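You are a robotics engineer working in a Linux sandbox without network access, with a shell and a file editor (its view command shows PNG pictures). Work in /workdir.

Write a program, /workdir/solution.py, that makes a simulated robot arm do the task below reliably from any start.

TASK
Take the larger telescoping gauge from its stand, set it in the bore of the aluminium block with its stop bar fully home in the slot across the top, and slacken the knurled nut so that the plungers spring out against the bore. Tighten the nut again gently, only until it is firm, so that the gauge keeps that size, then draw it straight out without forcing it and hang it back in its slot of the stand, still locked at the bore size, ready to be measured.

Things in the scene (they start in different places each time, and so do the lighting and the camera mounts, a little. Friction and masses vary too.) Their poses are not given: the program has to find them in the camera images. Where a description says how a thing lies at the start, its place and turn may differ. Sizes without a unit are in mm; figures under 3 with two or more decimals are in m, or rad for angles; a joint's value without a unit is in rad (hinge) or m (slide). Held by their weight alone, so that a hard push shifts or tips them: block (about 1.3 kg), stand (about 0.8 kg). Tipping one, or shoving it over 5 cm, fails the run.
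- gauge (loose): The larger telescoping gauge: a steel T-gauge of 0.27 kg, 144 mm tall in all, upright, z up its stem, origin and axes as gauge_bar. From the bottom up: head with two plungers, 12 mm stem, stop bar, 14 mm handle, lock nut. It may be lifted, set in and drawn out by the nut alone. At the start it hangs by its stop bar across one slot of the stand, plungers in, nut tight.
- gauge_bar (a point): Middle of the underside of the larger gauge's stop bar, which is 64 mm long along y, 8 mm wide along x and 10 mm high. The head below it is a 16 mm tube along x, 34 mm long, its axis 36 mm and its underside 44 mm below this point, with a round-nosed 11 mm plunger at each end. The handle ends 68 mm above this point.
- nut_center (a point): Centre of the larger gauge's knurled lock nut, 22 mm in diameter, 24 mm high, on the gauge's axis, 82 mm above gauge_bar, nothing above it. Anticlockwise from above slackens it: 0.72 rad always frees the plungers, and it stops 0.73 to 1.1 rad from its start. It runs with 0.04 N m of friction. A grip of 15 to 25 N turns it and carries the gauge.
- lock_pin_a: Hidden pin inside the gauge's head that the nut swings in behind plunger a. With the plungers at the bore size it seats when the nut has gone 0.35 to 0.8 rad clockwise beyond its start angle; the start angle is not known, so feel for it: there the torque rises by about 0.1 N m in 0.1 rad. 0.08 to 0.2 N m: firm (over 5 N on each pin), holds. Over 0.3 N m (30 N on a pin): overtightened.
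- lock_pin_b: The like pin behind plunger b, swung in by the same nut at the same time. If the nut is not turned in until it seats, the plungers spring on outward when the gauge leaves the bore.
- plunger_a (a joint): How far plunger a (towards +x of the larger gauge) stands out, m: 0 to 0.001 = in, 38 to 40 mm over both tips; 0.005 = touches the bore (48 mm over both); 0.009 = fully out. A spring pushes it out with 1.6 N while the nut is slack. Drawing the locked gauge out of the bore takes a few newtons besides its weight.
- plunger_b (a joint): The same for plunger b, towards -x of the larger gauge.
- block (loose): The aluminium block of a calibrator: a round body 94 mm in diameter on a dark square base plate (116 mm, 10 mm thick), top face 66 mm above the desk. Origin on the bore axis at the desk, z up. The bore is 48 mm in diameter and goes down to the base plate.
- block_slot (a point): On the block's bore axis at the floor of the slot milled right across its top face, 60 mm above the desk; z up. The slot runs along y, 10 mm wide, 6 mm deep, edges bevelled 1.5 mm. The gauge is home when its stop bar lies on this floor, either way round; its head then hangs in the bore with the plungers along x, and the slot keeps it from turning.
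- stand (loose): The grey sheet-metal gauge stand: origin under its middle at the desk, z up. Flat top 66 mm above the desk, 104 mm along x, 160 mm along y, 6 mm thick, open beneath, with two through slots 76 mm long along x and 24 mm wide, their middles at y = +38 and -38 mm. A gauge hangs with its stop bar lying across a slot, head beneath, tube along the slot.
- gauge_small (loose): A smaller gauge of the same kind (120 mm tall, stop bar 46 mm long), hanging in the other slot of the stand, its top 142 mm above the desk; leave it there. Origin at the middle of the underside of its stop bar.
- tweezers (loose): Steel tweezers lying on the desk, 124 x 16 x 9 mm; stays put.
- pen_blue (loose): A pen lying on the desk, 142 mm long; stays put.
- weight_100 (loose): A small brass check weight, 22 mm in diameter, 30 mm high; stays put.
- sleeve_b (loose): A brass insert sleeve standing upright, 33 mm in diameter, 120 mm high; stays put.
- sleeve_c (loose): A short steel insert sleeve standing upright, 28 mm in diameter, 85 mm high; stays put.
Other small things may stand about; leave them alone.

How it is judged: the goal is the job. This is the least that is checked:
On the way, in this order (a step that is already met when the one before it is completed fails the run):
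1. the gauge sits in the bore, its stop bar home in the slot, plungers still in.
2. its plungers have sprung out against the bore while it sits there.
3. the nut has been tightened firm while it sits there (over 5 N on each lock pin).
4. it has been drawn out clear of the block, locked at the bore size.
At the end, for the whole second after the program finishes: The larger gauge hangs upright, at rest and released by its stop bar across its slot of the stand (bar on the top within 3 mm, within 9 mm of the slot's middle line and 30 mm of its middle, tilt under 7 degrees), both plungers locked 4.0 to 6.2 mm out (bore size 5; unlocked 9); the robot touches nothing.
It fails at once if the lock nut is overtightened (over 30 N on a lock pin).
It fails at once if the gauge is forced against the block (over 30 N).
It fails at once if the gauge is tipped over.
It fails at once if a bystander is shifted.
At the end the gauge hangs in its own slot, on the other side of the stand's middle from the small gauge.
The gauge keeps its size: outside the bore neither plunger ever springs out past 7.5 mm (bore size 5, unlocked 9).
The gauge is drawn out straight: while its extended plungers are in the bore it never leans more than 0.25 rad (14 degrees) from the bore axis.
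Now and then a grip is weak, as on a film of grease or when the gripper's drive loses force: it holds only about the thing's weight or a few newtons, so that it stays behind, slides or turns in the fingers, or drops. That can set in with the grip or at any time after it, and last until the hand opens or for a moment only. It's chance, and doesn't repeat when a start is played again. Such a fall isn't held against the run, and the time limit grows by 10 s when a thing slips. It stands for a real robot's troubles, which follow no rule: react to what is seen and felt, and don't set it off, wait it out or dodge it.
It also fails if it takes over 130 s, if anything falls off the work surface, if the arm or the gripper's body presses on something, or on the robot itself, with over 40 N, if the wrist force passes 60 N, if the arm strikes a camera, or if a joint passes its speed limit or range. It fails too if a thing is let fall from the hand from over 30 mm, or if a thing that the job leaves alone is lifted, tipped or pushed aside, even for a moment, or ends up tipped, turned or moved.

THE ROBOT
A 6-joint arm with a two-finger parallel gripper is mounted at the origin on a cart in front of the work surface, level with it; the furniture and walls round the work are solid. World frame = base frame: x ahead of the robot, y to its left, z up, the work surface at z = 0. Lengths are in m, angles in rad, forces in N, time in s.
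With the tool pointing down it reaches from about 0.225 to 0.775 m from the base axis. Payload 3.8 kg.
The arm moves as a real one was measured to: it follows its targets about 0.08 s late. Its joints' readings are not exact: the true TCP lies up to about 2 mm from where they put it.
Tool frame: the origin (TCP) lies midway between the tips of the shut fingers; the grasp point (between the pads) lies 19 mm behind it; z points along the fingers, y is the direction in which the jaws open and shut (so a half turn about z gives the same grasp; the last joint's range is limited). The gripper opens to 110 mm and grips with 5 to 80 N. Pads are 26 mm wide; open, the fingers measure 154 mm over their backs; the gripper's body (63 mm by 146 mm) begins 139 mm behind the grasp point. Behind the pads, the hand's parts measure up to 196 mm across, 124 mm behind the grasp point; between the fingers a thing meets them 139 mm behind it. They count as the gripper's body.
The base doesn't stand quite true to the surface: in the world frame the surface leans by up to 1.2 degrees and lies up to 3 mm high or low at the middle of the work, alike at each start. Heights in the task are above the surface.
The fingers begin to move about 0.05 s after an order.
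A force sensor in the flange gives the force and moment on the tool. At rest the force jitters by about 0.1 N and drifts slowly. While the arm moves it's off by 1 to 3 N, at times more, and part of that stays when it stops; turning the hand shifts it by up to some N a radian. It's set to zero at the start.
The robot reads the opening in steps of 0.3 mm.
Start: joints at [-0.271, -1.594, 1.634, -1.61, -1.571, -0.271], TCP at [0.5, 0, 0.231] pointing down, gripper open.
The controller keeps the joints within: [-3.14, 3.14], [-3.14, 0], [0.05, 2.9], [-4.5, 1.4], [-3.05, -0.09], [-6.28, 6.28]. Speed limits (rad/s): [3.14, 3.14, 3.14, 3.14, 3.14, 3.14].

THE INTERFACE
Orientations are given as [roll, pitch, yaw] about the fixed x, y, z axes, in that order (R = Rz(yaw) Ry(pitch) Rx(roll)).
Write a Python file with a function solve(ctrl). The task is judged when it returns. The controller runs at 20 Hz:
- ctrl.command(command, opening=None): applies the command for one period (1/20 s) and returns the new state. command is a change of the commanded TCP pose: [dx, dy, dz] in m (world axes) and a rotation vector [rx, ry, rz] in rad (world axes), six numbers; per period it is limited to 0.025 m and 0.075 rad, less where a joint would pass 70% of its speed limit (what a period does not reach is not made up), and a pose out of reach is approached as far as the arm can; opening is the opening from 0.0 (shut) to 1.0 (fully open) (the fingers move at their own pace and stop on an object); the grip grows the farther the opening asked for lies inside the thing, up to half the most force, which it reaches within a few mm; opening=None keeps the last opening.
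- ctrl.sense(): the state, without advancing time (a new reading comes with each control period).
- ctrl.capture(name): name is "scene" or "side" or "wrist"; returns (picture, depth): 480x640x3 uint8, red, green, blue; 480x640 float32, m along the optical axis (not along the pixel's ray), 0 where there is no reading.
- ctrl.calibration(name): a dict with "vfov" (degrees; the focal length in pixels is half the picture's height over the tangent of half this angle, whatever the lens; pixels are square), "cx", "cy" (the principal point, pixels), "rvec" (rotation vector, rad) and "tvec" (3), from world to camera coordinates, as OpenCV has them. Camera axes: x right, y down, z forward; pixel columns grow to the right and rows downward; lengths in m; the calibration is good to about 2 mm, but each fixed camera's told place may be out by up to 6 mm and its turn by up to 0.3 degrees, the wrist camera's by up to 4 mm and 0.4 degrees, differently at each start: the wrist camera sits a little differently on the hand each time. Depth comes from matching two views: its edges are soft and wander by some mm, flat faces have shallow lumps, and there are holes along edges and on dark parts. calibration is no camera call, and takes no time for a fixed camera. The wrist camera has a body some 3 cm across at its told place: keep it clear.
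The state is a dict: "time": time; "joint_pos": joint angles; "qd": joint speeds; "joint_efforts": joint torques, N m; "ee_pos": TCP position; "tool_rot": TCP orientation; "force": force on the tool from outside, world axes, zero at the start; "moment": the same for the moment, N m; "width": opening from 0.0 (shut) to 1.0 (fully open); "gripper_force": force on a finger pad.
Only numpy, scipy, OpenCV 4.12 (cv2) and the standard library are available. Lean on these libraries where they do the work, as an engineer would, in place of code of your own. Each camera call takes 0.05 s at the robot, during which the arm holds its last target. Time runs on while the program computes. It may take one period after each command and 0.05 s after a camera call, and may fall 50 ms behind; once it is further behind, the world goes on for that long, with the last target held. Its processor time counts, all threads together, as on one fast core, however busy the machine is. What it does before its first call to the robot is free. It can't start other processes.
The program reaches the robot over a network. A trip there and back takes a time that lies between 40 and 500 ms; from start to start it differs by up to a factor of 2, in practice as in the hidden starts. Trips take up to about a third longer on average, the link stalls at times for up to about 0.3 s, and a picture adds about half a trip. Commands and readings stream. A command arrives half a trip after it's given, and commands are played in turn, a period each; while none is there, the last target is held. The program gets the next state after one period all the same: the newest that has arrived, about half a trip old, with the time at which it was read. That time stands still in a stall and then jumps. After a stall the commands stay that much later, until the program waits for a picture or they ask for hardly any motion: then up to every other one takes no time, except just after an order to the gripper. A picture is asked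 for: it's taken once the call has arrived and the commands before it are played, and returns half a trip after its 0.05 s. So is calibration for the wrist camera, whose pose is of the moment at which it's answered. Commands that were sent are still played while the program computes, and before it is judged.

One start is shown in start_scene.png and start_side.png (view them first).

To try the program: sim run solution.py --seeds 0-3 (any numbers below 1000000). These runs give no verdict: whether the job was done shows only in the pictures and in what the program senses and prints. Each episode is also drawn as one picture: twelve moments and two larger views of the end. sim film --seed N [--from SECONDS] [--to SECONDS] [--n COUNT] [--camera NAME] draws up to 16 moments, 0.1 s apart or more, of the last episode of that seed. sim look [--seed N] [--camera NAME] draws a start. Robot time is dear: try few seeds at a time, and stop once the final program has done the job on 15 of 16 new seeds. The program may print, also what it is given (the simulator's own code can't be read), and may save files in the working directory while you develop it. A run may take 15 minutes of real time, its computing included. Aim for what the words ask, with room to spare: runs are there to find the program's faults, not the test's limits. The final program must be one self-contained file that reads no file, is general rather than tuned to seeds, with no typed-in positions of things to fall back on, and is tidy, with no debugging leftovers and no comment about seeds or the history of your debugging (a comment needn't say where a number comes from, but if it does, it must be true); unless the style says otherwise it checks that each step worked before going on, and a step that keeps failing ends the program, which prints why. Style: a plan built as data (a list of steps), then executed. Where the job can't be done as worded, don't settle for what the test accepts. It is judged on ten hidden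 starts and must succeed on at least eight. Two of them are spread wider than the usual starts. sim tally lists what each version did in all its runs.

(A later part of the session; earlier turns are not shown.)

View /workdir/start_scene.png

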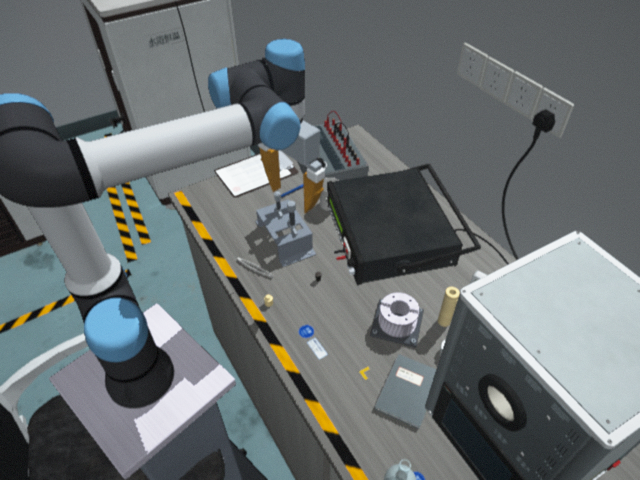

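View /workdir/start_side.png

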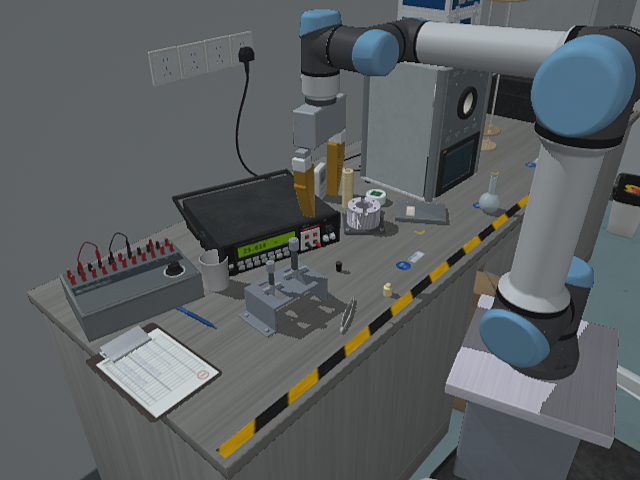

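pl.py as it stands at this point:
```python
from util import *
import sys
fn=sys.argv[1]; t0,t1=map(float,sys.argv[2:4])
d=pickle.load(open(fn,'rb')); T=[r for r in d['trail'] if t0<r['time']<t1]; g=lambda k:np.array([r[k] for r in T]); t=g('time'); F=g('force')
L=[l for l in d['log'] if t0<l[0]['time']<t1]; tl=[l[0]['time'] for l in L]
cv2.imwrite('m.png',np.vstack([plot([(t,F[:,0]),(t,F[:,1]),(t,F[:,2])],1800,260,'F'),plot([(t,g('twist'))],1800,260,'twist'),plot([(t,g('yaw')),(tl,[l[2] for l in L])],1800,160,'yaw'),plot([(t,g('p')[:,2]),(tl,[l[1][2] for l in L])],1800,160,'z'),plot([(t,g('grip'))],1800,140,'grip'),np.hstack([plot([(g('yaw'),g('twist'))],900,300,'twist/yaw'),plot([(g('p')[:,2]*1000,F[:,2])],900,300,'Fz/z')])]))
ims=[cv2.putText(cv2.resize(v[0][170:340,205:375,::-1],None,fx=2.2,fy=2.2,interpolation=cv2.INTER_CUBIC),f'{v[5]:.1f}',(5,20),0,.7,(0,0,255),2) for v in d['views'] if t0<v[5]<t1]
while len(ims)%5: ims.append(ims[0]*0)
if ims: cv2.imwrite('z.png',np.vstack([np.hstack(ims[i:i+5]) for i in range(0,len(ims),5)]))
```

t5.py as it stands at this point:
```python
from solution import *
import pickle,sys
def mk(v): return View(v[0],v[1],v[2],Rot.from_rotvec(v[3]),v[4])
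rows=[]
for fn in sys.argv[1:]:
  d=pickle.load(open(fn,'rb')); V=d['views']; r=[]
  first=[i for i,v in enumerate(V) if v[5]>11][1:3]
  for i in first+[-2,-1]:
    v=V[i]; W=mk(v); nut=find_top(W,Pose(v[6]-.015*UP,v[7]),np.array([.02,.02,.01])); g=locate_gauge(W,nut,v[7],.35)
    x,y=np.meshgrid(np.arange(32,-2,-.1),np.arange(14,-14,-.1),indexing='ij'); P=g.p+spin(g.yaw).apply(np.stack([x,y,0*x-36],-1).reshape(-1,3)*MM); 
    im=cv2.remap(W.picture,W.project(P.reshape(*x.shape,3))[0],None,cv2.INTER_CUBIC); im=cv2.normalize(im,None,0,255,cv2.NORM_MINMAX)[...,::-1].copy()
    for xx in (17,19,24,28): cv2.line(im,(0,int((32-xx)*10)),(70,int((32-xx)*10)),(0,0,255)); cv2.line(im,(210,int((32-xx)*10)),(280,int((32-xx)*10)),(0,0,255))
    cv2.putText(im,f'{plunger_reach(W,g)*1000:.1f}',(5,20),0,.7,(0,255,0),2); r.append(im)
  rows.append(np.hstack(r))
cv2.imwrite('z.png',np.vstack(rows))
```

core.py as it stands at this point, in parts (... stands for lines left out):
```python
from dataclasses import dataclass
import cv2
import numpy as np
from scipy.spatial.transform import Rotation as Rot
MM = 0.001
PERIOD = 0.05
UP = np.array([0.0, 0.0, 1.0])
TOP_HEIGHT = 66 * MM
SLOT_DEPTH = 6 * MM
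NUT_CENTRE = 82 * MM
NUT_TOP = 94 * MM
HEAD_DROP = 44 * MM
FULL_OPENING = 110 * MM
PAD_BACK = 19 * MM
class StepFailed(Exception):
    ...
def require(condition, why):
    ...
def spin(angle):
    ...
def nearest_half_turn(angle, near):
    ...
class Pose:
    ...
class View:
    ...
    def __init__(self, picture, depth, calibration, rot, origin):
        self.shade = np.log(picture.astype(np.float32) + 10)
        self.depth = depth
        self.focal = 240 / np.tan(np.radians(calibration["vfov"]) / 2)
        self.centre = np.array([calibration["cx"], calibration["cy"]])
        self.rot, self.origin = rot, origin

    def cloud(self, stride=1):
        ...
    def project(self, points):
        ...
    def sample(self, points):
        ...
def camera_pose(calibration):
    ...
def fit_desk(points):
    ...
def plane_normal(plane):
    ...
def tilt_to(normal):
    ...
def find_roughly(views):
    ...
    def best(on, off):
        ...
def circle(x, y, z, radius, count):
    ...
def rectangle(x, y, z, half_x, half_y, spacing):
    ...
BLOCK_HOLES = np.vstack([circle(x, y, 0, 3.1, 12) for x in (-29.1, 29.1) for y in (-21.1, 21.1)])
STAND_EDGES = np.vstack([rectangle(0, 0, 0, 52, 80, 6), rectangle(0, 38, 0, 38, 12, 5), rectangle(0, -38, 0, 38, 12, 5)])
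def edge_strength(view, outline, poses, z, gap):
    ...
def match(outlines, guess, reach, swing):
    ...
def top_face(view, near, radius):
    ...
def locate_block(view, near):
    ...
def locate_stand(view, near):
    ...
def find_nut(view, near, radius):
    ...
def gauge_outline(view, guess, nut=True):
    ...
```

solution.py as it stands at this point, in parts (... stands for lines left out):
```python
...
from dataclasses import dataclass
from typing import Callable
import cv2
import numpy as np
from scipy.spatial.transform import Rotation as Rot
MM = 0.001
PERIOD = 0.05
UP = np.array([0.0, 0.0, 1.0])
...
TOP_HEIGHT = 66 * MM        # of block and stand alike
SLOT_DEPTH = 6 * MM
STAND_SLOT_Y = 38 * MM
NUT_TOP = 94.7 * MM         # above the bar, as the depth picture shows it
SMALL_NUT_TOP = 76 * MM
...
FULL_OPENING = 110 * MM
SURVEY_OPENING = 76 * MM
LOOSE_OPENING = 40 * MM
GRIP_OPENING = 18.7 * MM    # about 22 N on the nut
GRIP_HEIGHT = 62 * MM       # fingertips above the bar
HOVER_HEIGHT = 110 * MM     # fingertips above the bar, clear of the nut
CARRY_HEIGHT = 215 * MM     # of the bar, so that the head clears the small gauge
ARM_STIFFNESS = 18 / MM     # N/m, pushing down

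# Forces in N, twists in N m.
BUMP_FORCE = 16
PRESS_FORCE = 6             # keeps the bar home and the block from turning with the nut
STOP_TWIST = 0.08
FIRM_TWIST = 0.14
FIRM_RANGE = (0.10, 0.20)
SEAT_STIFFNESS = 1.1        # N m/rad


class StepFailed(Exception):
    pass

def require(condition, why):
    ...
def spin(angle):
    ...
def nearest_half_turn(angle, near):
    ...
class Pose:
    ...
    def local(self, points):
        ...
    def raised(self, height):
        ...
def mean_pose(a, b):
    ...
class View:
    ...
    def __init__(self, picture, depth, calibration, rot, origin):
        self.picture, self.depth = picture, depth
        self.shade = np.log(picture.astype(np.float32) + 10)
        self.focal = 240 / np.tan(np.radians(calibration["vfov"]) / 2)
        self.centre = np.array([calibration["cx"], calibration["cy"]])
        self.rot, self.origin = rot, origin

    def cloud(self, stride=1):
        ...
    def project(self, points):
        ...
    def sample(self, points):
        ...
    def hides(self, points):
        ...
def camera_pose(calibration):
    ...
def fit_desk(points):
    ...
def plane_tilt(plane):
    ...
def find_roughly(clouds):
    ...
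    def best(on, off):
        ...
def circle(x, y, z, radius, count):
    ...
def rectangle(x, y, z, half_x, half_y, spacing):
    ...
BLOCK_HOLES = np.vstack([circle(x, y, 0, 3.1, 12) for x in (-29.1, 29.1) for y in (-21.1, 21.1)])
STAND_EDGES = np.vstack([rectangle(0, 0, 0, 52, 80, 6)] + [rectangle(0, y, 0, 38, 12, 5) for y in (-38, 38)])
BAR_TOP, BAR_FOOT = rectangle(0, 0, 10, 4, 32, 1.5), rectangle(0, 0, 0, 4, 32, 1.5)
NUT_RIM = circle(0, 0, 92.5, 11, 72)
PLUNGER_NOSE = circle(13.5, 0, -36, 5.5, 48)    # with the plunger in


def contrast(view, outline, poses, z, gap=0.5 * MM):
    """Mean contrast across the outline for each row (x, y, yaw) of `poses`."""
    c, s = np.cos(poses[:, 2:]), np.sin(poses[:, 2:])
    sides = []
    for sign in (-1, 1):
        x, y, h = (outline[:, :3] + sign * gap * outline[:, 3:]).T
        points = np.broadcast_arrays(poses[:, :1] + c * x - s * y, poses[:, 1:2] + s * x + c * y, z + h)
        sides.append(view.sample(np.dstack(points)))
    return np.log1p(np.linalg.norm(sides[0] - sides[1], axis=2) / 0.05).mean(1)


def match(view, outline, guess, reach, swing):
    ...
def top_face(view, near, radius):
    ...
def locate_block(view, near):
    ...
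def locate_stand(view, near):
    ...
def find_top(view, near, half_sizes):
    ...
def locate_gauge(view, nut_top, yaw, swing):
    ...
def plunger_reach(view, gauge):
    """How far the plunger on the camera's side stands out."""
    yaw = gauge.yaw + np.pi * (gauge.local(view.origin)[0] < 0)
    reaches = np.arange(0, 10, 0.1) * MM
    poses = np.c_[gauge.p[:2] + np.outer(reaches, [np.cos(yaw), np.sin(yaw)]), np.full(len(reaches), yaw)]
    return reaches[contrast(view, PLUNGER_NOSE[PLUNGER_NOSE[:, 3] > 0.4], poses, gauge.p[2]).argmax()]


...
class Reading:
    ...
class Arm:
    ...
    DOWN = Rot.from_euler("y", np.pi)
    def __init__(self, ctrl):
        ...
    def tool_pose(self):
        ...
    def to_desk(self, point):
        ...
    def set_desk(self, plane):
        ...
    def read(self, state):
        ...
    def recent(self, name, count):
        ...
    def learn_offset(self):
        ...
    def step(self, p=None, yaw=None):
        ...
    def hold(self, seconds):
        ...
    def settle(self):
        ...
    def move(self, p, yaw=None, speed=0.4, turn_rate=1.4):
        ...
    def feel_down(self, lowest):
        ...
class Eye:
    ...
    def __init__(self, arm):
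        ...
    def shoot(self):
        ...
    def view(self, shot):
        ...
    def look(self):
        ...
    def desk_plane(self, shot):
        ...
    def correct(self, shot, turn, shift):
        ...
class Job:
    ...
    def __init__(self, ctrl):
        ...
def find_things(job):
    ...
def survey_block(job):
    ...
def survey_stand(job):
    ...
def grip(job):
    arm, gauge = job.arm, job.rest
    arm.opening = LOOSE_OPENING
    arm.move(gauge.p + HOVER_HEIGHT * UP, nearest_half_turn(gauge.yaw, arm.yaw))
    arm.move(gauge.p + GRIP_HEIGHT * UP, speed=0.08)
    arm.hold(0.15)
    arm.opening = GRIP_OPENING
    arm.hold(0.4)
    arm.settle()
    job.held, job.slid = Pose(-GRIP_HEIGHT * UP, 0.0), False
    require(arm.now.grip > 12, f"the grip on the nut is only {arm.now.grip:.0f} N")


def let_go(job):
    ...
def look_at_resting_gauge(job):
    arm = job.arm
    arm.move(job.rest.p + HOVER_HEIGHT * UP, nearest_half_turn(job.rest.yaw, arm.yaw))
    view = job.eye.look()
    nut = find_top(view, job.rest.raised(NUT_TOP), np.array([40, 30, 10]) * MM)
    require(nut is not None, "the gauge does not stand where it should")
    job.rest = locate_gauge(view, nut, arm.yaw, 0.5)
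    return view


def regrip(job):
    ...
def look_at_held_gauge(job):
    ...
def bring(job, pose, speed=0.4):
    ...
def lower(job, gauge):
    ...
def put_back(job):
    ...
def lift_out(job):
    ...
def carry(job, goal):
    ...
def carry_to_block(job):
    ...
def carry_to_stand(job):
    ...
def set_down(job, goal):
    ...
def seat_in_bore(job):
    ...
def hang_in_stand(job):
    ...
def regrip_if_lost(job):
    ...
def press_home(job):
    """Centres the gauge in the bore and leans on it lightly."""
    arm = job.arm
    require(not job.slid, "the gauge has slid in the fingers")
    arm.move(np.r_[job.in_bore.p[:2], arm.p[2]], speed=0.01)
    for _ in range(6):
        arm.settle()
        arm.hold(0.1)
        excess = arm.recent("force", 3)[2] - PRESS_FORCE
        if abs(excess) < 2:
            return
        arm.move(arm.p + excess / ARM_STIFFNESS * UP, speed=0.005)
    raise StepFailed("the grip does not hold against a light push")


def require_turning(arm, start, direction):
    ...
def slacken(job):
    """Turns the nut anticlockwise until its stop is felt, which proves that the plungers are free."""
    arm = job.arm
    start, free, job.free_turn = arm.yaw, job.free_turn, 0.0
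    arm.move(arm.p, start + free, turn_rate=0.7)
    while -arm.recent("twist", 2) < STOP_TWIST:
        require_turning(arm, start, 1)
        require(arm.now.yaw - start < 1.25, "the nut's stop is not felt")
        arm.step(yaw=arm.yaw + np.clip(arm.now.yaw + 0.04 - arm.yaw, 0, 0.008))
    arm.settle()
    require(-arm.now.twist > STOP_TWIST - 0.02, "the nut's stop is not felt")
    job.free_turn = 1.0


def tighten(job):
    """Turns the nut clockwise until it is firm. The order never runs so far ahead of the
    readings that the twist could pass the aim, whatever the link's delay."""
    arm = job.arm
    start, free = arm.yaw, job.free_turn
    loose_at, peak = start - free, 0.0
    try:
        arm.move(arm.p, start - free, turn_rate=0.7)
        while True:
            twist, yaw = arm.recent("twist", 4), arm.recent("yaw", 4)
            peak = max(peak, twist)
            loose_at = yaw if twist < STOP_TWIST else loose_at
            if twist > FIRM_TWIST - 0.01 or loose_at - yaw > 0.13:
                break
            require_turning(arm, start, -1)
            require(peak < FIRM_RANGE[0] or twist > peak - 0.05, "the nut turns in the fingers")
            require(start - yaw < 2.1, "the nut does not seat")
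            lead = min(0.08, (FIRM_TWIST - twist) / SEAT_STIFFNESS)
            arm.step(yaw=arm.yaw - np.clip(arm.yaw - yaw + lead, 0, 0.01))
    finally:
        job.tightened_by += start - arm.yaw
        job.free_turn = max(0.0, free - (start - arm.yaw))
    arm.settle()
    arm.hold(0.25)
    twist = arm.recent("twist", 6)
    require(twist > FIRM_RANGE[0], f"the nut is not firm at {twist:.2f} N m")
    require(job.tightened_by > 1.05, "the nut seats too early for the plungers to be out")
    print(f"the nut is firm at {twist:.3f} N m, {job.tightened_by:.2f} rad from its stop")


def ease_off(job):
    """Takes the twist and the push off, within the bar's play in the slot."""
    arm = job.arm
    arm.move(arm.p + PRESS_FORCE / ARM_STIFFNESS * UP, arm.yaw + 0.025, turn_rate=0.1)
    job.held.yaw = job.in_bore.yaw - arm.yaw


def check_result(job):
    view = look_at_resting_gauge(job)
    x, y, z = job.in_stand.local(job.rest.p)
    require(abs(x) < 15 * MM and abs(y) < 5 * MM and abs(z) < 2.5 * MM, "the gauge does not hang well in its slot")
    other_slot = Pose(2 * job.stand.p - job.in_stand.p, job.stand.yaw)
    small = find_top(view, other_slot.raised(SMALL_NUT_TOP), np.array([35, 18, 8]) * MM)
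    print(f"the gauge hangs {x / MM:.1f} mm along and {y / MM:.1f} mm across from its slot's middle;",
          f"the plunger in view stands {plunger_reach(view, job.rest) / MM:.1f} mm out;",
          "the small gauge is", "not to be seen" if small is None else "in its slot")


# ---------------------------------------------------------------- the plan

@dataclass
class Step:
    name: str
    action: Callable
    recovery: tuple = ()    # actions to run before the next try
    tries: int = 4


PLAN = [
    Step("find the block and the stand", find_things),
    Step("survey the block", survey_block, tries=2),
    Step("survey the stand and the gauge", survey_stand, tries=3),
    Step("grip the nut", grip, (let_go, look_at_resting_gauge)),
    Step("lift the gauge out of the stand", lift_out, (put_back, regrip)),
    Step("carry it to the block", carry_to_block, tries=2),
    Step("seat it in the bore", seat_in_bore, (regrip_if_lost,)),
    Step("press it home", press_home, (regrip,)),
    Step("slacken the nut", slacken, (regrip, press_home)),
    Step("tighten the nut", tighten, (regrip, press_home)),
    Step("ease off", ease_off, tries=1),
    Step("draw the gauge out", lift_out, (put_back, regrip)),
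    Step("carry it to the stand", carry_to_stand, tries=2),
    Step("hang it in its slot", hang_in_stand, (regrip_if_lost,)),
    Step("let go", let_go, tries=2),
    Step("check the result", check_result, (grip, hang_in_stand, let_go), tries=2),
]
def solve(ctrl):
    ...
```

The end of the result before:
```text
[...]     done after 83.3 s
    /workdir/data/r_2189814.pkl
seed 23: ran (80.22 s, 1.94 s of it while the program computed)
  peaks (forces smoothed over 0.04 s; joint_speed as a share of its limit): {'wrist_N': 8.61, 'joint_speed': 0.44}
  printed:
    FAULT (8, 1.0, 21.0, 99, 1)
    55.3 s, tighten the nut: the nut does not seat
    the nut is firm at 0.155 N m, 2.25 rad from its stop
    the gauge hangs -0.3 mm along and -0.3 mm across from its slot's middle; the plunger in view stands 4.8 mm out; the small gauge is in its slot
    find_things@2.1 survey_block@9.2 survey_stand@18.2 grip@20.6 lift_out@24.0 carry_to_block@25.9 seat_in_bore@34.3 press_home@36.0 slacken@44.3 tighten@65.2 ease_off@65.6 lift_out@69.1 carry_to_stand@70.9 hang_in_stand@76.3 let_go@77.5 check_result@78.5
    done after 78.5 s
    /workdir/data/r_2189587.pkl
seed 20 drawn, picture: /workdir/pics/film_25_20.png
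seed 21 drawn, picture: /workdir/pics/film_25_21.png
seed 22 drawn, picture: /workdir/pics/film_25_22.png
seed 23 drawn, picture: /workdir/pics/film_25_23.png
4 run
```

```bash
cd /workdir; python3 pl.py data/r_2189587.pkl 35 68; cp m.png m0.png; python3 pl.py data/r_2189814.pkl 44 72
```

View /workdir/pics/film_25_21.png

View /workdir/m0.png

View /workdir/m.png

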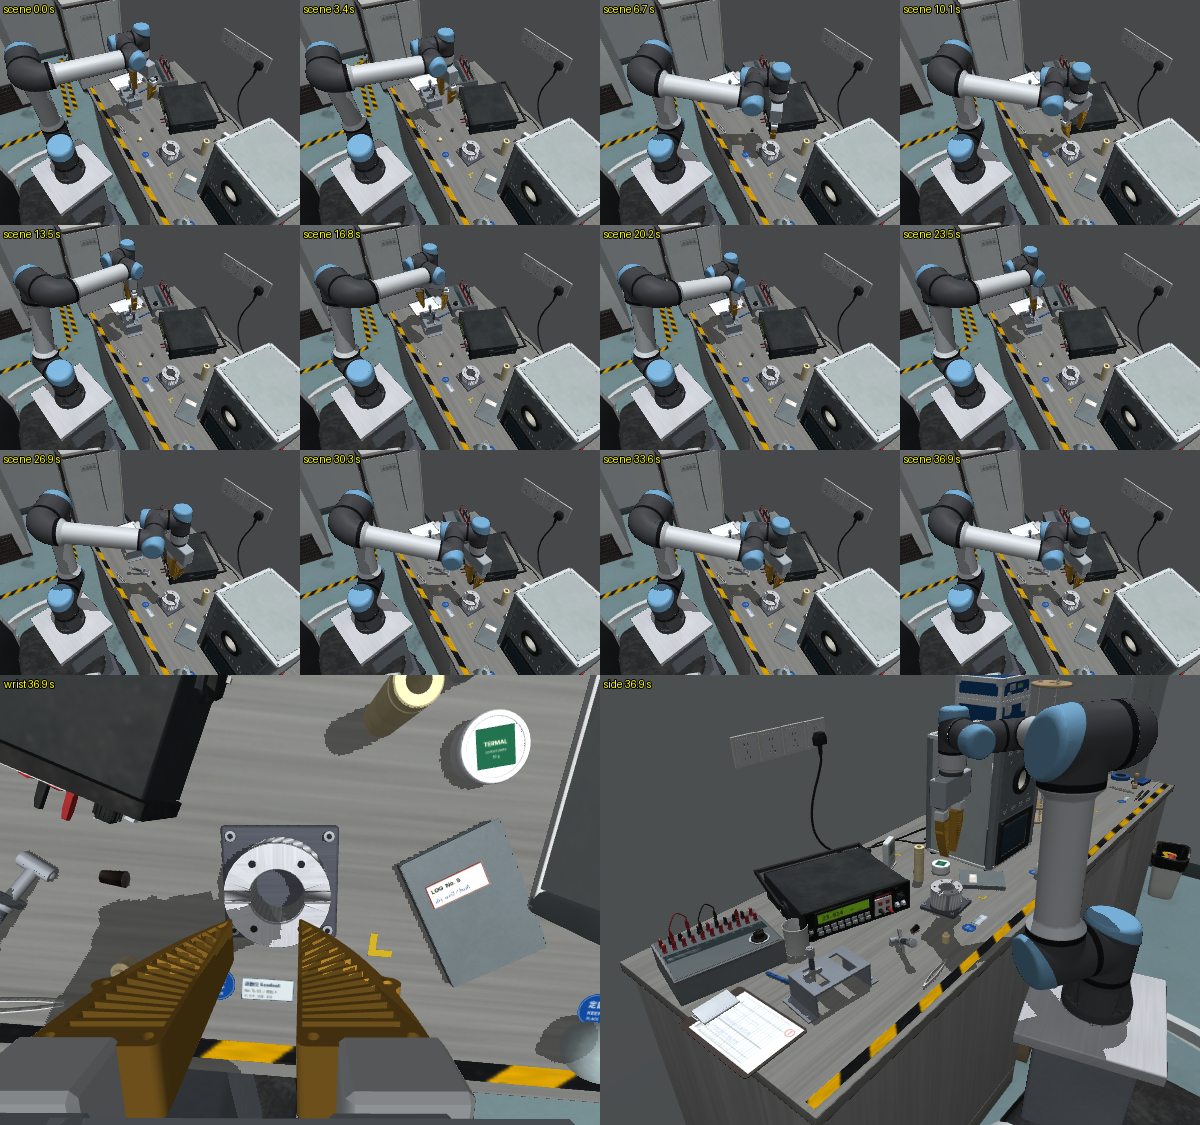

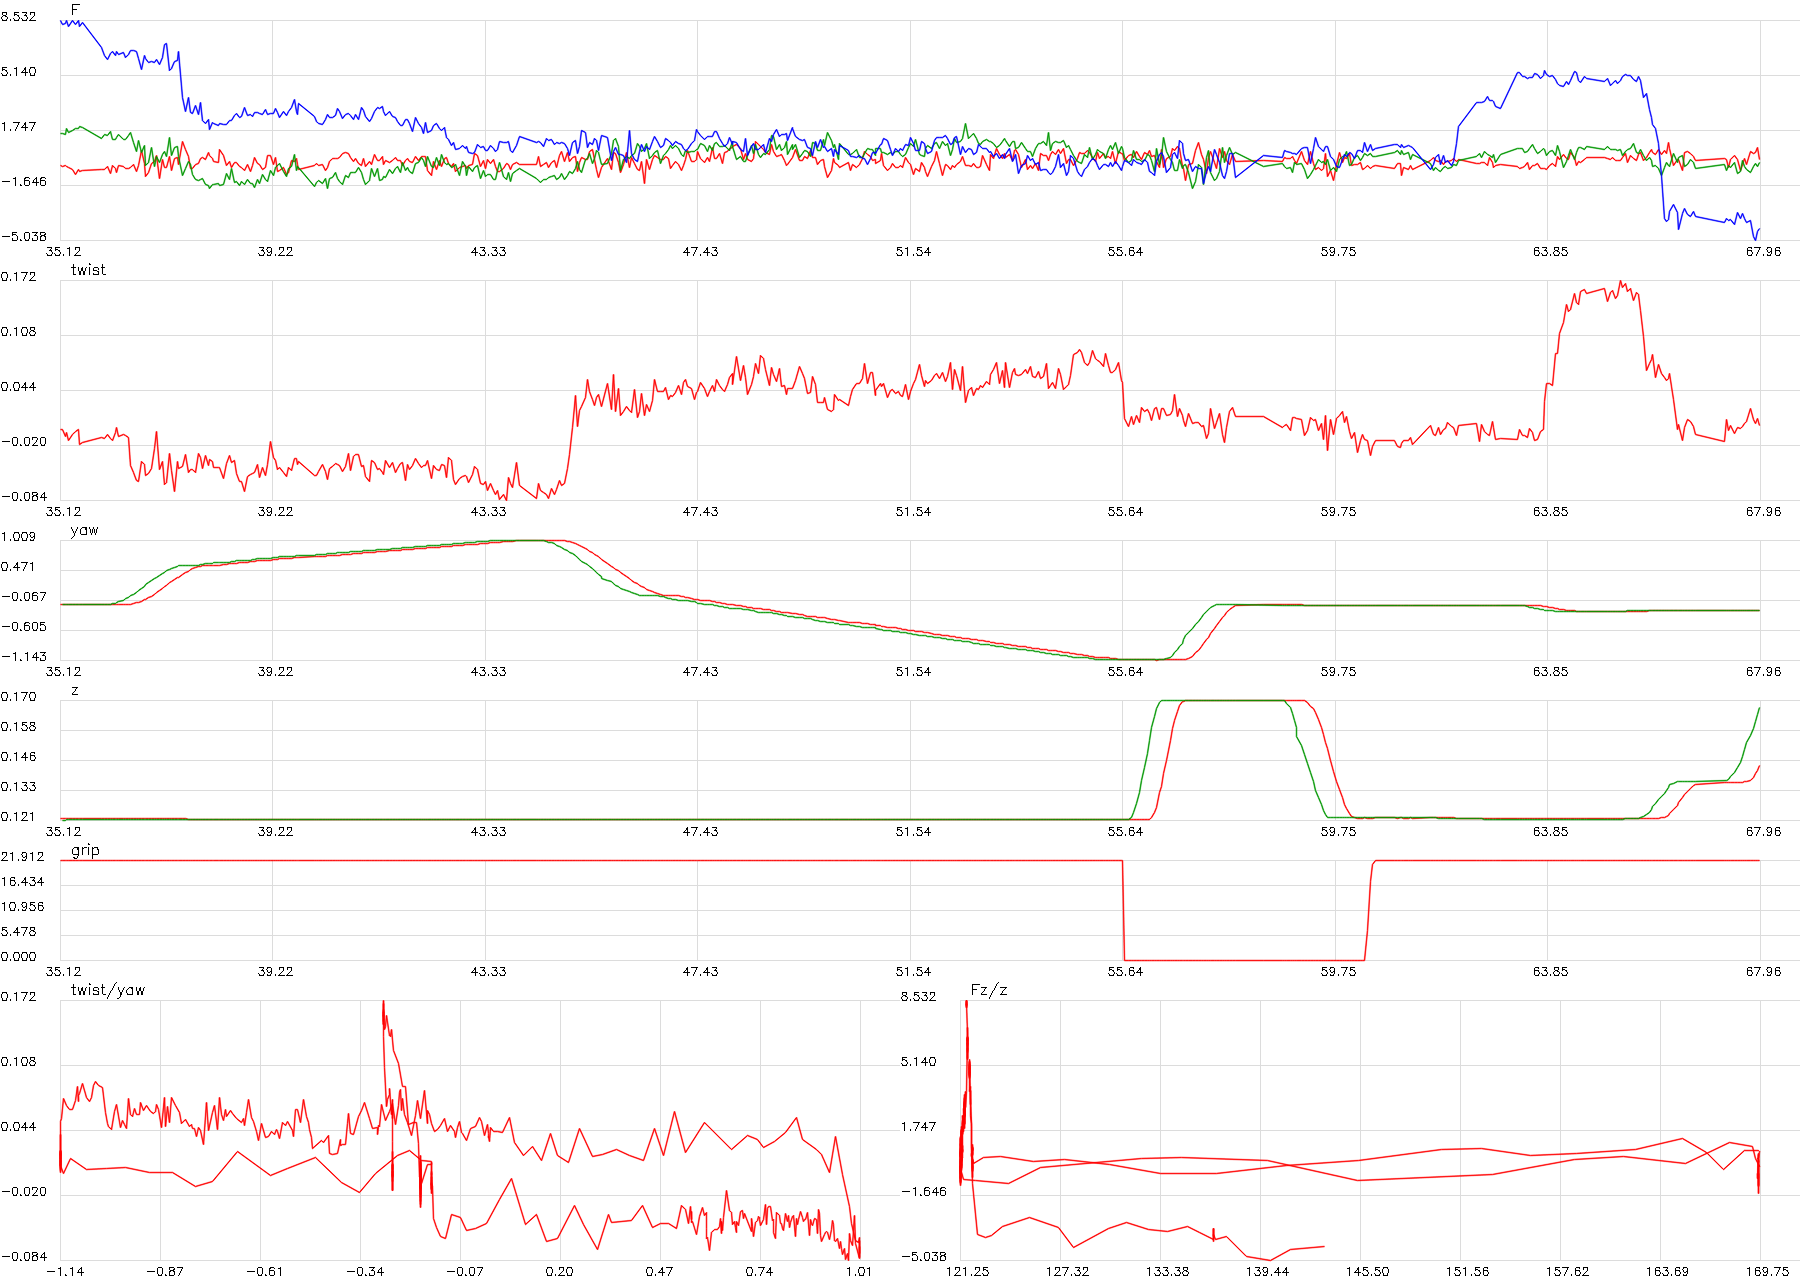

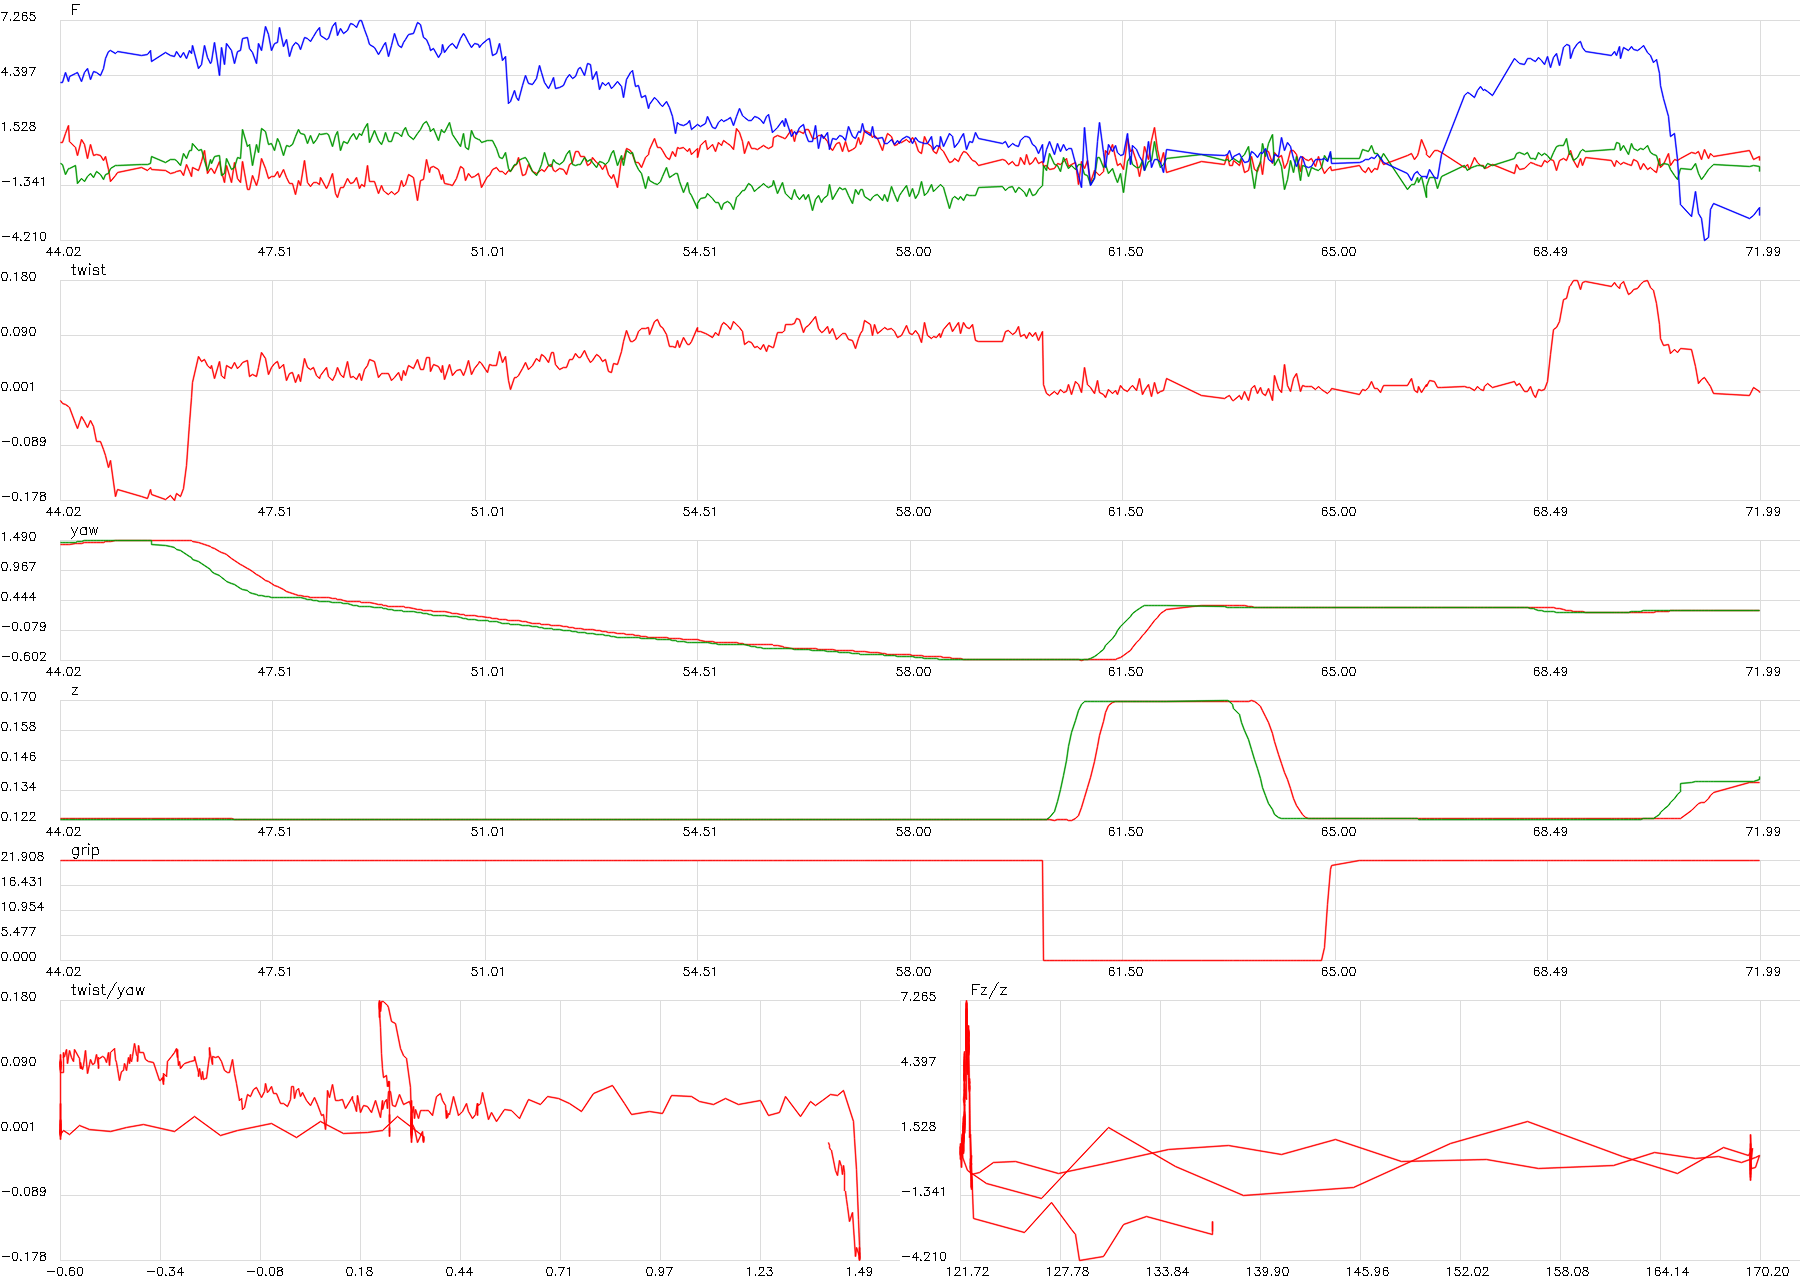

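```bash
cd /workdir; python3 - <<'E'
s=open('solution.py').read()
def rep(a,b):
    global s
    assert s.count(a)==1,a
    s=s.replace(a,b)
rep("STOP_TWIST = 0.08","RESISTING_TWIST = 0.085   # well above the nut's running friction")
s=s.replace("STOP_TWIST - 0.02","STOP_TWIST").replace("STOP_TWIST","RESISTING_TWIST")
rep("""    arm.settle()
    require(-arm.now.twist > RESISTING_TWIST,""","""    arm.settle()
    require(-arm.recent("twist", 3) > RESISTING_TWIST,""")
rep("""            lead = min(0.08, (FIRM_TWIST - twist) / SEAT_STIFFNESS)
""","""            taking_up_play = start - yaw < 0.12     # a regripped nut may be nearly firm already
            lead = min(0.03 if taking_up_play else 0.08, (FIRM_TWIST - twist) / SEAT_STIFFNESS)
""")
rep("""    require(twist > FIRM_RANGE[0], f"the nut is not firm at {twist:.2f} N m")""","""    require(twist > LEAST_FIRM_TWIST, f"the nut is not firm at {twist:.2f} N m")""")
rep("FIRM_RANGE = (0.10, 0.20)","LEAST_FIRM_TWIST = 0.10")
rep("FIRM_RANGE[0]","LEAST_FIRM_TWIST")
a=s.index("def check_result"); b=s.index("# ---------------------------------------------------------------- the plan")
s=s[:a]+'''# ---------------------------------------------------------------- steps: the result

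def check_hanging(job):
    look_at_resting_gauge(job)
    x, y, z = job.in_stand.local(job.rest.p)
    require(abs(x) < 15 * MM and abs(y) < 5 * MM and abs(z) < 2.5 * MM, "the gauge does not hang well in its slot")
    print(f"the gauge hangs {x / MM:.1f} mm along and {y / MM:.1f} mm across from its slot's middle")


def check_size(job):
    """The picture tells in, at bore size and sprung out apart; it is good to about a millimetre."""
    reach = plunger_reach(job.eye.look(), job.rest)
    print(f"the plunger in view stands about {reach / MM:.1f} mm out")
    require(2.5 * MM < reach < 7 * MM, "the gauge has not kept the bore's size")


def check_small_gauge(job):
    its_slot = Pose(2 * job.stand.p - job.in_stand.p, job.stand.yaw)
    top = find_top(job.eye.look(), its_slot.raised(SMALL_NUT_TOP), np.array([35, 18, 8]) * MM)
    require(top is not None, "the small gauge is not upright in its slot")


'''+s[b:]
rep("""    Step("check the result", check_result, (grip, hang_in_stand, let_go), tries=2),
""","""    Step("confirm that it hangs well", check_hanging, (look_at_resting_gauge, grip, hang_in_stand, let_go), tries=2),
    Step("confirm its size", check_size, tries=2),
    Step("confirm that the small gauge is in place", check_small_gauge, tries=2),
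""")
rep("""        return view

""" if False else "    job.rest = locate_gauge(view, nut, arm.yaw, 0.5)\n    return view\n","    job.rest = locate_gauge(view, nut, arm.yaw, 0.5)\n")
rep('"the gauge does not stand where it should"','"the gauge is not upright where it should be; it may have been dropped"')
open('solution.py','w').write(s)
E
sed -i "s/check_result/check_small_gauge/" rec.py; . ./inj.sh
inj "[(5,.6,21.42,.1,1),(11,0,21.5,99,0),(12,.6,21.42,.1,1),(6,2.2,21.7,99,1)]" 24-27
```

```text
seed 24: ran (65.33 s, 1.72 s of it while the program computed)
  peaks (forces smoothed over 0.04 s; joint_speed as a share of its limit): {'wrist_N': 8.92, 'joint_speed': 0.52}
  printed:
    FAULT (12, 0.6, 21.42, 0.1, 1)
    the nut is firm at 0.144 N m, 1.67 rad from its stop
    the gauge hangs 0.5 mm along and -0.4 mm across from its slot's middle
    the plunger in view stands about 3.8 mm out
    find_things@2.0 survey_block@9.1 survey_stand@17.5 grip@19.8 lift_out@23.4 carry_to_block@24.6 seat_in_bore@32.8 press_home@34.3 slacken@40.7 tighten@49.2 ease_off@49.8 lift_out@53.3 carry_to_stand@54.5 hang_in_stand@59.3 let_go@60.4 check_hanging@62.0 check_size@62.9 check_small_gauge@63.7
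    done after 63.7 s
    /workdir/data/r_2191851.pkl
seed 25: ran (70.48 s, 1.64 s of it while the program computed)
  peaks (forces smoothed over 0.04 s; joint_speed as a share of its limit): {'wrist_N': 6.81, 'joint_speed': 0.44}
  printed:
    FAULT (6, 2.2, 21.7, 99, 1)
    31.5 s, press it home: the gauge has slid in the fingers
    the nut is firm at 0.135 N m, 1.67 rad from its stop
    the gauge hangs -0.2 mm along and 0.7 mm across from its slot's middle
    the plunger in view stands about 2.6 mm out
    find_things@2.4 survey_block@9.7 survey_stand@19.0 grip@21.3 lift_out@24.9 carry_to_block@26.5 seat_in_bore@31.5 press_home@38.8 slacken@43.6 tighten@52.6 ease_off@53.0 lift_out@56.7 carry_to_stand@58.4 hang_in_stand@64.1 let_go@65.3 check_hanging@67.0 check_size@68.0 check_small_gauge@68.9
    done after 68.9 s
    /workdir/data/r_2191953.pkl
seed 26: ran (62.08 s, 1.7 s of it while the program computed)
  peaks (forces smoothed over 0.04 s; joint_speed as a share of its limit): {'wrist_N': 8.34, 'joint_speed': 0.44}
  printed:
    FAULT (5, 0.6, 21.42, 0.1, 1)
    the nut is firm at 0.152 N m, 1.67 rad from its stop
    the gauge hangs -0.1 mm along and -0.5 mm across from its slot's middle
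    the plunger in view stands about 3.5 mm out
    find_things@1.9 survey_block@9.1 survey_stand@17.6 grip@19.9 lift_out@23.4 carry_to_block@24.6 seat_in_bore@31.9 press_home@33.5 slacken@38.0 tighten@46.3 ease_off@46.7 lift_out@50.3 carry_to_stand@51.5 hang_in_stand@56.0 let_go@57.2 check_hanging@58.8 check_size@59.7 check_small_gauge@60.5
    done after 60.5 s
    /workdir/data/r_2191796.pkl
seed 27: ran (72.98 s, 2.12 s of it while the program computed)
  peaks (forces smoothed over 0.04 s; joint_speed as a share of its limit): {'wrist_N': 8.18, 'joint_speed': 0.44}
  printed:
    FAULT (11, 0, 21.5, 99, 0)
    the nut is firm at 0.143 N m, 1.67 rad from its stop
    51.3 s, draw the gauge out: the gauge slips in the fingers
    the gauge hangs -0.2 mm along and -0.5 mm across from its slot's middle
    the plunger in view stands about 4.7 mm out
    find_things@1.9 survey_block@9.3 survey_stand@18.4 grip@20.6 lift_out@24.0 carry_to_block@26.2 seat_in_bore@33.7 press_home@34.5 slacken@41.4 tighten@49.4 ease_off@49.8 lift_out@60.5 carry_to_stand@62.6 hang_in_stand@67.7 let_go@68.9 check_hanging@69.6 check_size@70.7 check_small_gauge@71.4
    done after 71.4 s
    /workdir/data/r_2192078.pkl
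seed 24 drawn, picture: /workdir/pics/film_29_24.png
seed 25 drawn, picture: /workdir/pics/film_29_25.png
seed 26 drawn, picture: /workdir/pics/film_29_26.png
seed 27 drawn, picture: /workdir/pics/film_29_27.png
4 run
```

```bash
cd /workdir; cat > t5.py <<'E'
from solution import *
import pickle,sys
def mk(v): return View(v[0],v[1],v[2],Rot.from_rotvec(v[3]),v[4])
r=[]
for fn in sys.argv[1:]:
  d=pickle.load(open(fn,'rb')); V=d['views']; out=[]
  for v in V[6:]:
    n=find_top(mk(v),Pose(v[6]+.02*UP,v[7]),np.array([.018,.004,.024]))
    if n is not None: out.append(f'{v[5]:.0f}s:{(n[2]-v[6][2])*1000:.1f}')
  print(fn,*out)
  v=V[-1]; W=mk(v); nut=find_top(W,Pose(v[6]-.015*UP,v[7]),np.array([.02,.02,.01]))
  if nut is None: continue
  g=locate_gauge(W,nut,v[7],.35)
  x,y=np.meshgrid(np.arange(32,-2,-.1),np.arange(14,-14,-.1),indexing='ij'); P=g.p+spin(g.yaw).apply(np.stack([x,y,0*x-36],-1).reshape(-1,3)*MM); 
  im=cv2.remap(W.picture,W.project(P.reshape(*x.shape,3))[0],None,cv2.INTER_CUBIC); im=cv2.normalize(np.log(im+10.),None,0,255,cv2.NORM_MINMAX).astype(np.uint8)[...,::-1].copy()
  for xx in (17,19,24,28): cv2.line(im,(0,int((32-xx)*10)),(90,int((32-xx)*10)),(0,0,255)); cv2.line(im,(190,int((32-xx)*10)),(280,int((32-xx)*10)),(0,0,255))
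  cv2.putText(im,f'{plunger_reach(W,g)*1000:.1f} {fn[-9:-4]}',(5,20),0,.7,(0,255,0),2); r.append(im)
while len(r)%6: r.append(r[0]*0)
cv2.imwrite('z.png',np.vstack([np.hstack(r[i:i+6]) for i in range(0,len(r),6)]))
E
python3 t5.py data/r_219*.pkl data/r_218[5-9]*.pkl
```

View /workdir/z.png

```text
data/r_2191796.pkl 22s:32.9 26s:31.3 32s:31.5 48s:31.3 53s:31.3 56s:31.6
data/r_2191851.pkl 21s:33.3 26s:33.3 33s:33.5 51s:33.5 56s:32.0 59s:32.1
data/r_2191953.pkl 23s:33.3 28s:33.4 32s:27.0 55s:33.2 60s:33.3 64s:33.5
data/r_2192078.pkl 22s:33.3 28s:33.3 34s:33.5 51s:18.6 52s:18.6 59s:33.1 64s:33.2 68s:33.3
data/r_2185238.pkl 21s:33.3 27s:33.5 33s:33.6 48s:33.4 53s:33.4 57s:33.6
data/r_2185288.pkl 21s:33.1 27s:32.9 33s:33.1 49s:33.1 54s:33.3 58s:33.2
data/r_2185292.pkl 21s:33.4 26s:33.3 32s:33.5 48s:33.5 53s:33.4 56s:33.6
data/r_2185450.pkl 22s:33.2 28s:33.3 34s:33.5 54s:33.4 59s:33.4 63s:33.6
data/r_2186953.pkl 23s:32.6 28s:32.6 35s:33.0 54s:32.6 59s:32.6 63s:33.0
data/r_2186967.pkl 21s:32.6 26s:32.6 32s:32.7 49s:32.7 53s:32.7 57s:32.8
data/r_2187022.pkl 22s:32.7 27s:32.8 34s:33.1 53s:33.0 58s:33.0 62s:33.1
data/r_2187182.pkl 23s:33.4 28s:33.4 35s:33.5 53s:33.3 59s:33.4 63s:33.4
data/r_2188638.pkl 23s:32.9
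data/r_2189442.pkl 22s:18.2 23s:18.4 28s:33.3 33s:33.3 39s:33.5 57s:33.4 62s:33.4 66s:33.5
data/r_2189587.pkl 22s:33.3 28s:33.5 34s:33.5 67s:33.3 73s:33.3 76s:33.4
data/r_2189814.pkl 23s:33.2 28s:33.1 35s:33.5 72s:33.1 77s:33.1 81s:33.2
```

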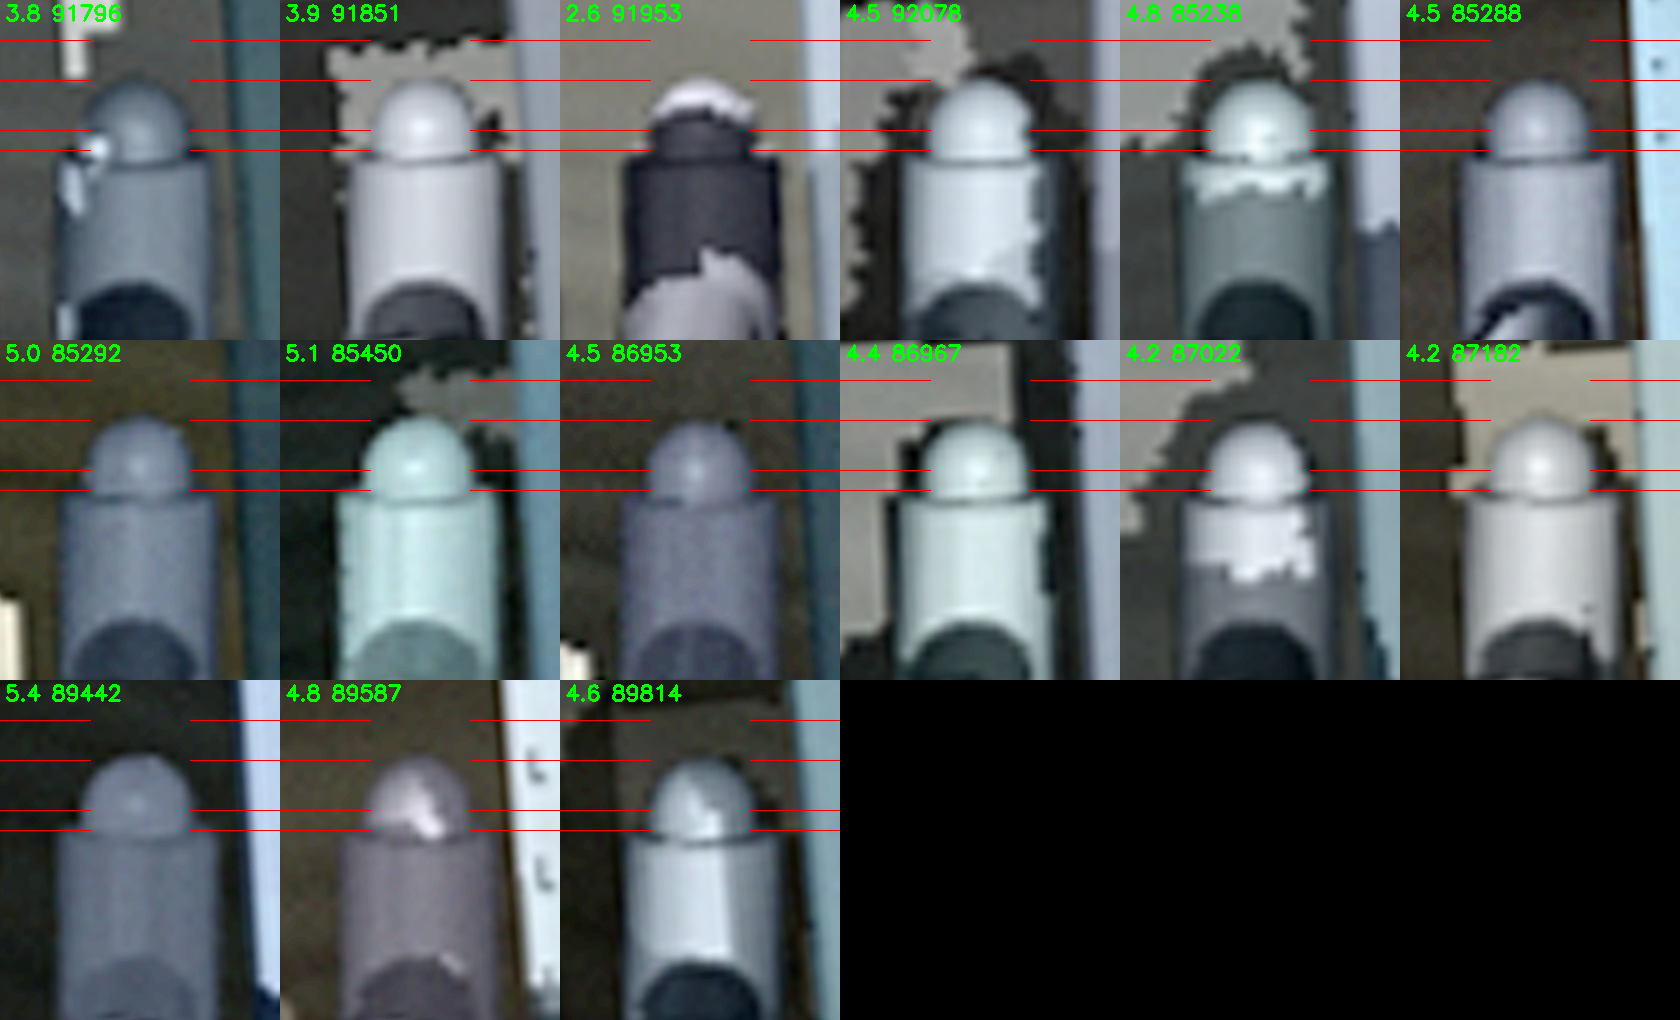

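```bash
cd /workdir; python3 - <<'E'
s=open('solution.py').read()
def rep(a,b):
    global s
    assert s.count(a)==1,a
    s=s.replace(a,b)
rep("        self.picture, self.depth = picture, depth\n","        self.depth = depth\n")
rep("def contrast(view, outline, poses, z, gap=0.5 * MM):","def contrast(view, outline, poses, z, gap=0.5 * MM, hue_only=False):")
rep("""    return np.log1p(np.linalg.norm(sides[0] - sides[1], axis=2) / 0.05).mean(1)""","""    change = sides[0] - sides[1]
    if hue_only:
        change -= change.mean(2, keepdims=True)
    return np.log1p(np.linalg.norm(change, axis=2) / 0.05).mean(1)""")
rep('''    """How far the plunger on the camera's side stands out."""''','''    """How far the plunger on the camera's side stands out. Its round nose shades off, so hue marks its edge best."""''')
rep("    return reaches[contrast(view, PLUNGER_NOSE[PLUNGER_NOSE[:, 3] > 0.4], poses, gauge.p[2]).argmax()]","    tip = PLUNGER_NOSE[PLUNGER_NOSE[:, 3] > 0.4]\n    return reaches[contrast(view, tip, poses, gauge.p[2], gap=MM, hue_only=True).argmax()]")
open('solution.py','w').write(s)
E
sed -i 's/cv2.remap(W.picture/cv2.remap(v[0]/; s/^  cv2.putText/  print("reach",plunger_reach(W,g)*1000)\n  cv2.putText/' t5.py;  python3 t5.py data/r_219*.pkl data/r_218[2-9]*.pkl | grep reach | xargs
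. ./inj.sh; inj "[(5,.6,21.55,.1,1),(12,.6,21.55,.1,1),(5,.3,21.25,99,1),(13,.7,21.8,99,1)]" 28-31
```

```text
reach 4.9 reach 5.1000000000000005 reach 5.1000000000000005 reach 4.9 reach 5.6000000000000005 reach 5.1000000000000005 reach 5.5 reach 5.200000000000001 reach 5.200000000000001 reach 5.200000000000001 reach 5.4 reach 5.200000000000001 reach 4.9 reach 5.1000000000000005 reach 4.9 reach 5.200000000000001 reach 5.4 reach 5.4 reach 5.200000000000001
seed 28: ran (33.48 s, 1.32 s of it while the program computed)
  peaks (forces smoothed over 0.04 s; joint_speed as a share of its limit): {'wrist_N': 4.07, 'joint_speed': 0.44}
  printed:
    FAULT (5, 0.3, 21.25, 99, 1)
    25.6 s, seat it in the bore: the gauge has left the fingers
    27.9 s, seat it in the bore: the gauge is not upright where it should be; it may have been dropped
    30.0 s, seat it in the bore: the gauge is not upright where it should be; it may have been dropped
    32.0 s, seat it in the bore: the gauge is not upright where it should be; it may have been dropped
    giving up: could not seat it in the bore
    /workdir/data/r_2193793.pkl
seed 29: ran (73.62 s, 2.42 s of it while the program computed)
  peaks (forces smoothed over 0.04 s; joint_speed as a share of its limit): {'wrist_N': 8.24, 'joint_speed': 0.44}
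  printed:
    FAULT (5, 0.6, 21.55, 0.1, 1)
    34.9 s, press it home: the gauge has slid in the fingers
    the nut is firm at 0.142 N m, 1.66 rad from its stop
    the gauge hangs -0.4 mm along and 0.0 mm across from its slot's middle
    the plunger in view stands about 5.1 mm out
    find_things@2.4 survey_block@10.0 survey_stand@19.0 grip@21.3 lift_out@24.8 carry_to_block@26.4 seat_in_bore@34.9 press_home@41.1 slacken@47.6 tighten@56.1 ease_off@56.5 lift_out@60.0 carry_to_stand@61.5 hang_in_stand@67.4 let_go@68.7 check_hanging@70.2 check_size@71.2 check_small_gauge@72.0
    done after 72.0 s
    /workdir/data/r_2194431.pkl
seed 30: ran (68.22 s, 1.97 s of it while the program computed)
  peaks (forces smoothed over 0.04 s; joint_speed as a share of its limit): {'wrist_N': 8.65, 'joint_speed': 0.49}
  printed:
    FAULT (12, 0.6, 21.55, 0.1, 1)
    the nut is firm at 0.157 N m, 1.65 rad from its stop
    the gauge hangs 0.1 mm along and -0.1 mm across from its slot's middle
    the plunger in view stands about 4.9 mm out
    find_things@2.4 survey_block@9.8 survey_stand@19.0 grip@21.3 lift_out@24.8 carry_to_block@26.5 seat_in_bore@35.2 press_home@36.9 slacken@42.0 tighten@50.9 ease_off@51.3 lift_out@54.9 carry_to_stand@56.6 hang_in_stand@62.0 let_go@63.0 check_hanging@64.7 check_size@65.8 check_small_gauge@66.7
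    done after 66.7 s
    /workdir/data/r_2194412.pkl
seed 31: ran (66.61 s, 2.1 s of it while the program computed)
  peaks (forces smoothed over 0.04 s; joint_speed as a share of its limit): {'wrist_N': 7.53, 'joint_speed': 0.44}
  printed:
    FAULT (13, 0.7, 21.8, 99, 1)
    the nut is firm at 0.131 N m, 1.66 rad from its stop
    52.3 s, hang it in its slot: the gauge has left the fingers
    the gauge hangs -0.3 mm along and 0.6 mm across from its slot's middle
    the plunger in view stands about 4.8 mm out
    find_things@1.7 survey_block@8.6 survey_stand@17.3 grip@19.5 lift_out@22.8 carry_to_block@24.8 seat_in_bore@31.9 press_home@32.5 slacken@38.1 tighten@45.1 ease_off@45.5 lift_out@48.8 carry_to_stand@50.8 hang_in_stand@61.5 let_go@62.7 check_hanging@63.4 check_size@64.3 check_small_gauge@64.9
    done after 64.9 s
    /workdir/data/r_2194446.pkl
seed 28 drawn, picture: /workdir/pics/film_33_28.png
seed 29 drawn, picture: /workdir/pics/film_33_29.png
seed 30 drawn, picture: /workdir/pics/film_33_30.png
seed 31 drawn, picture: /workdir/pics/film_33_31.png
4 run
```

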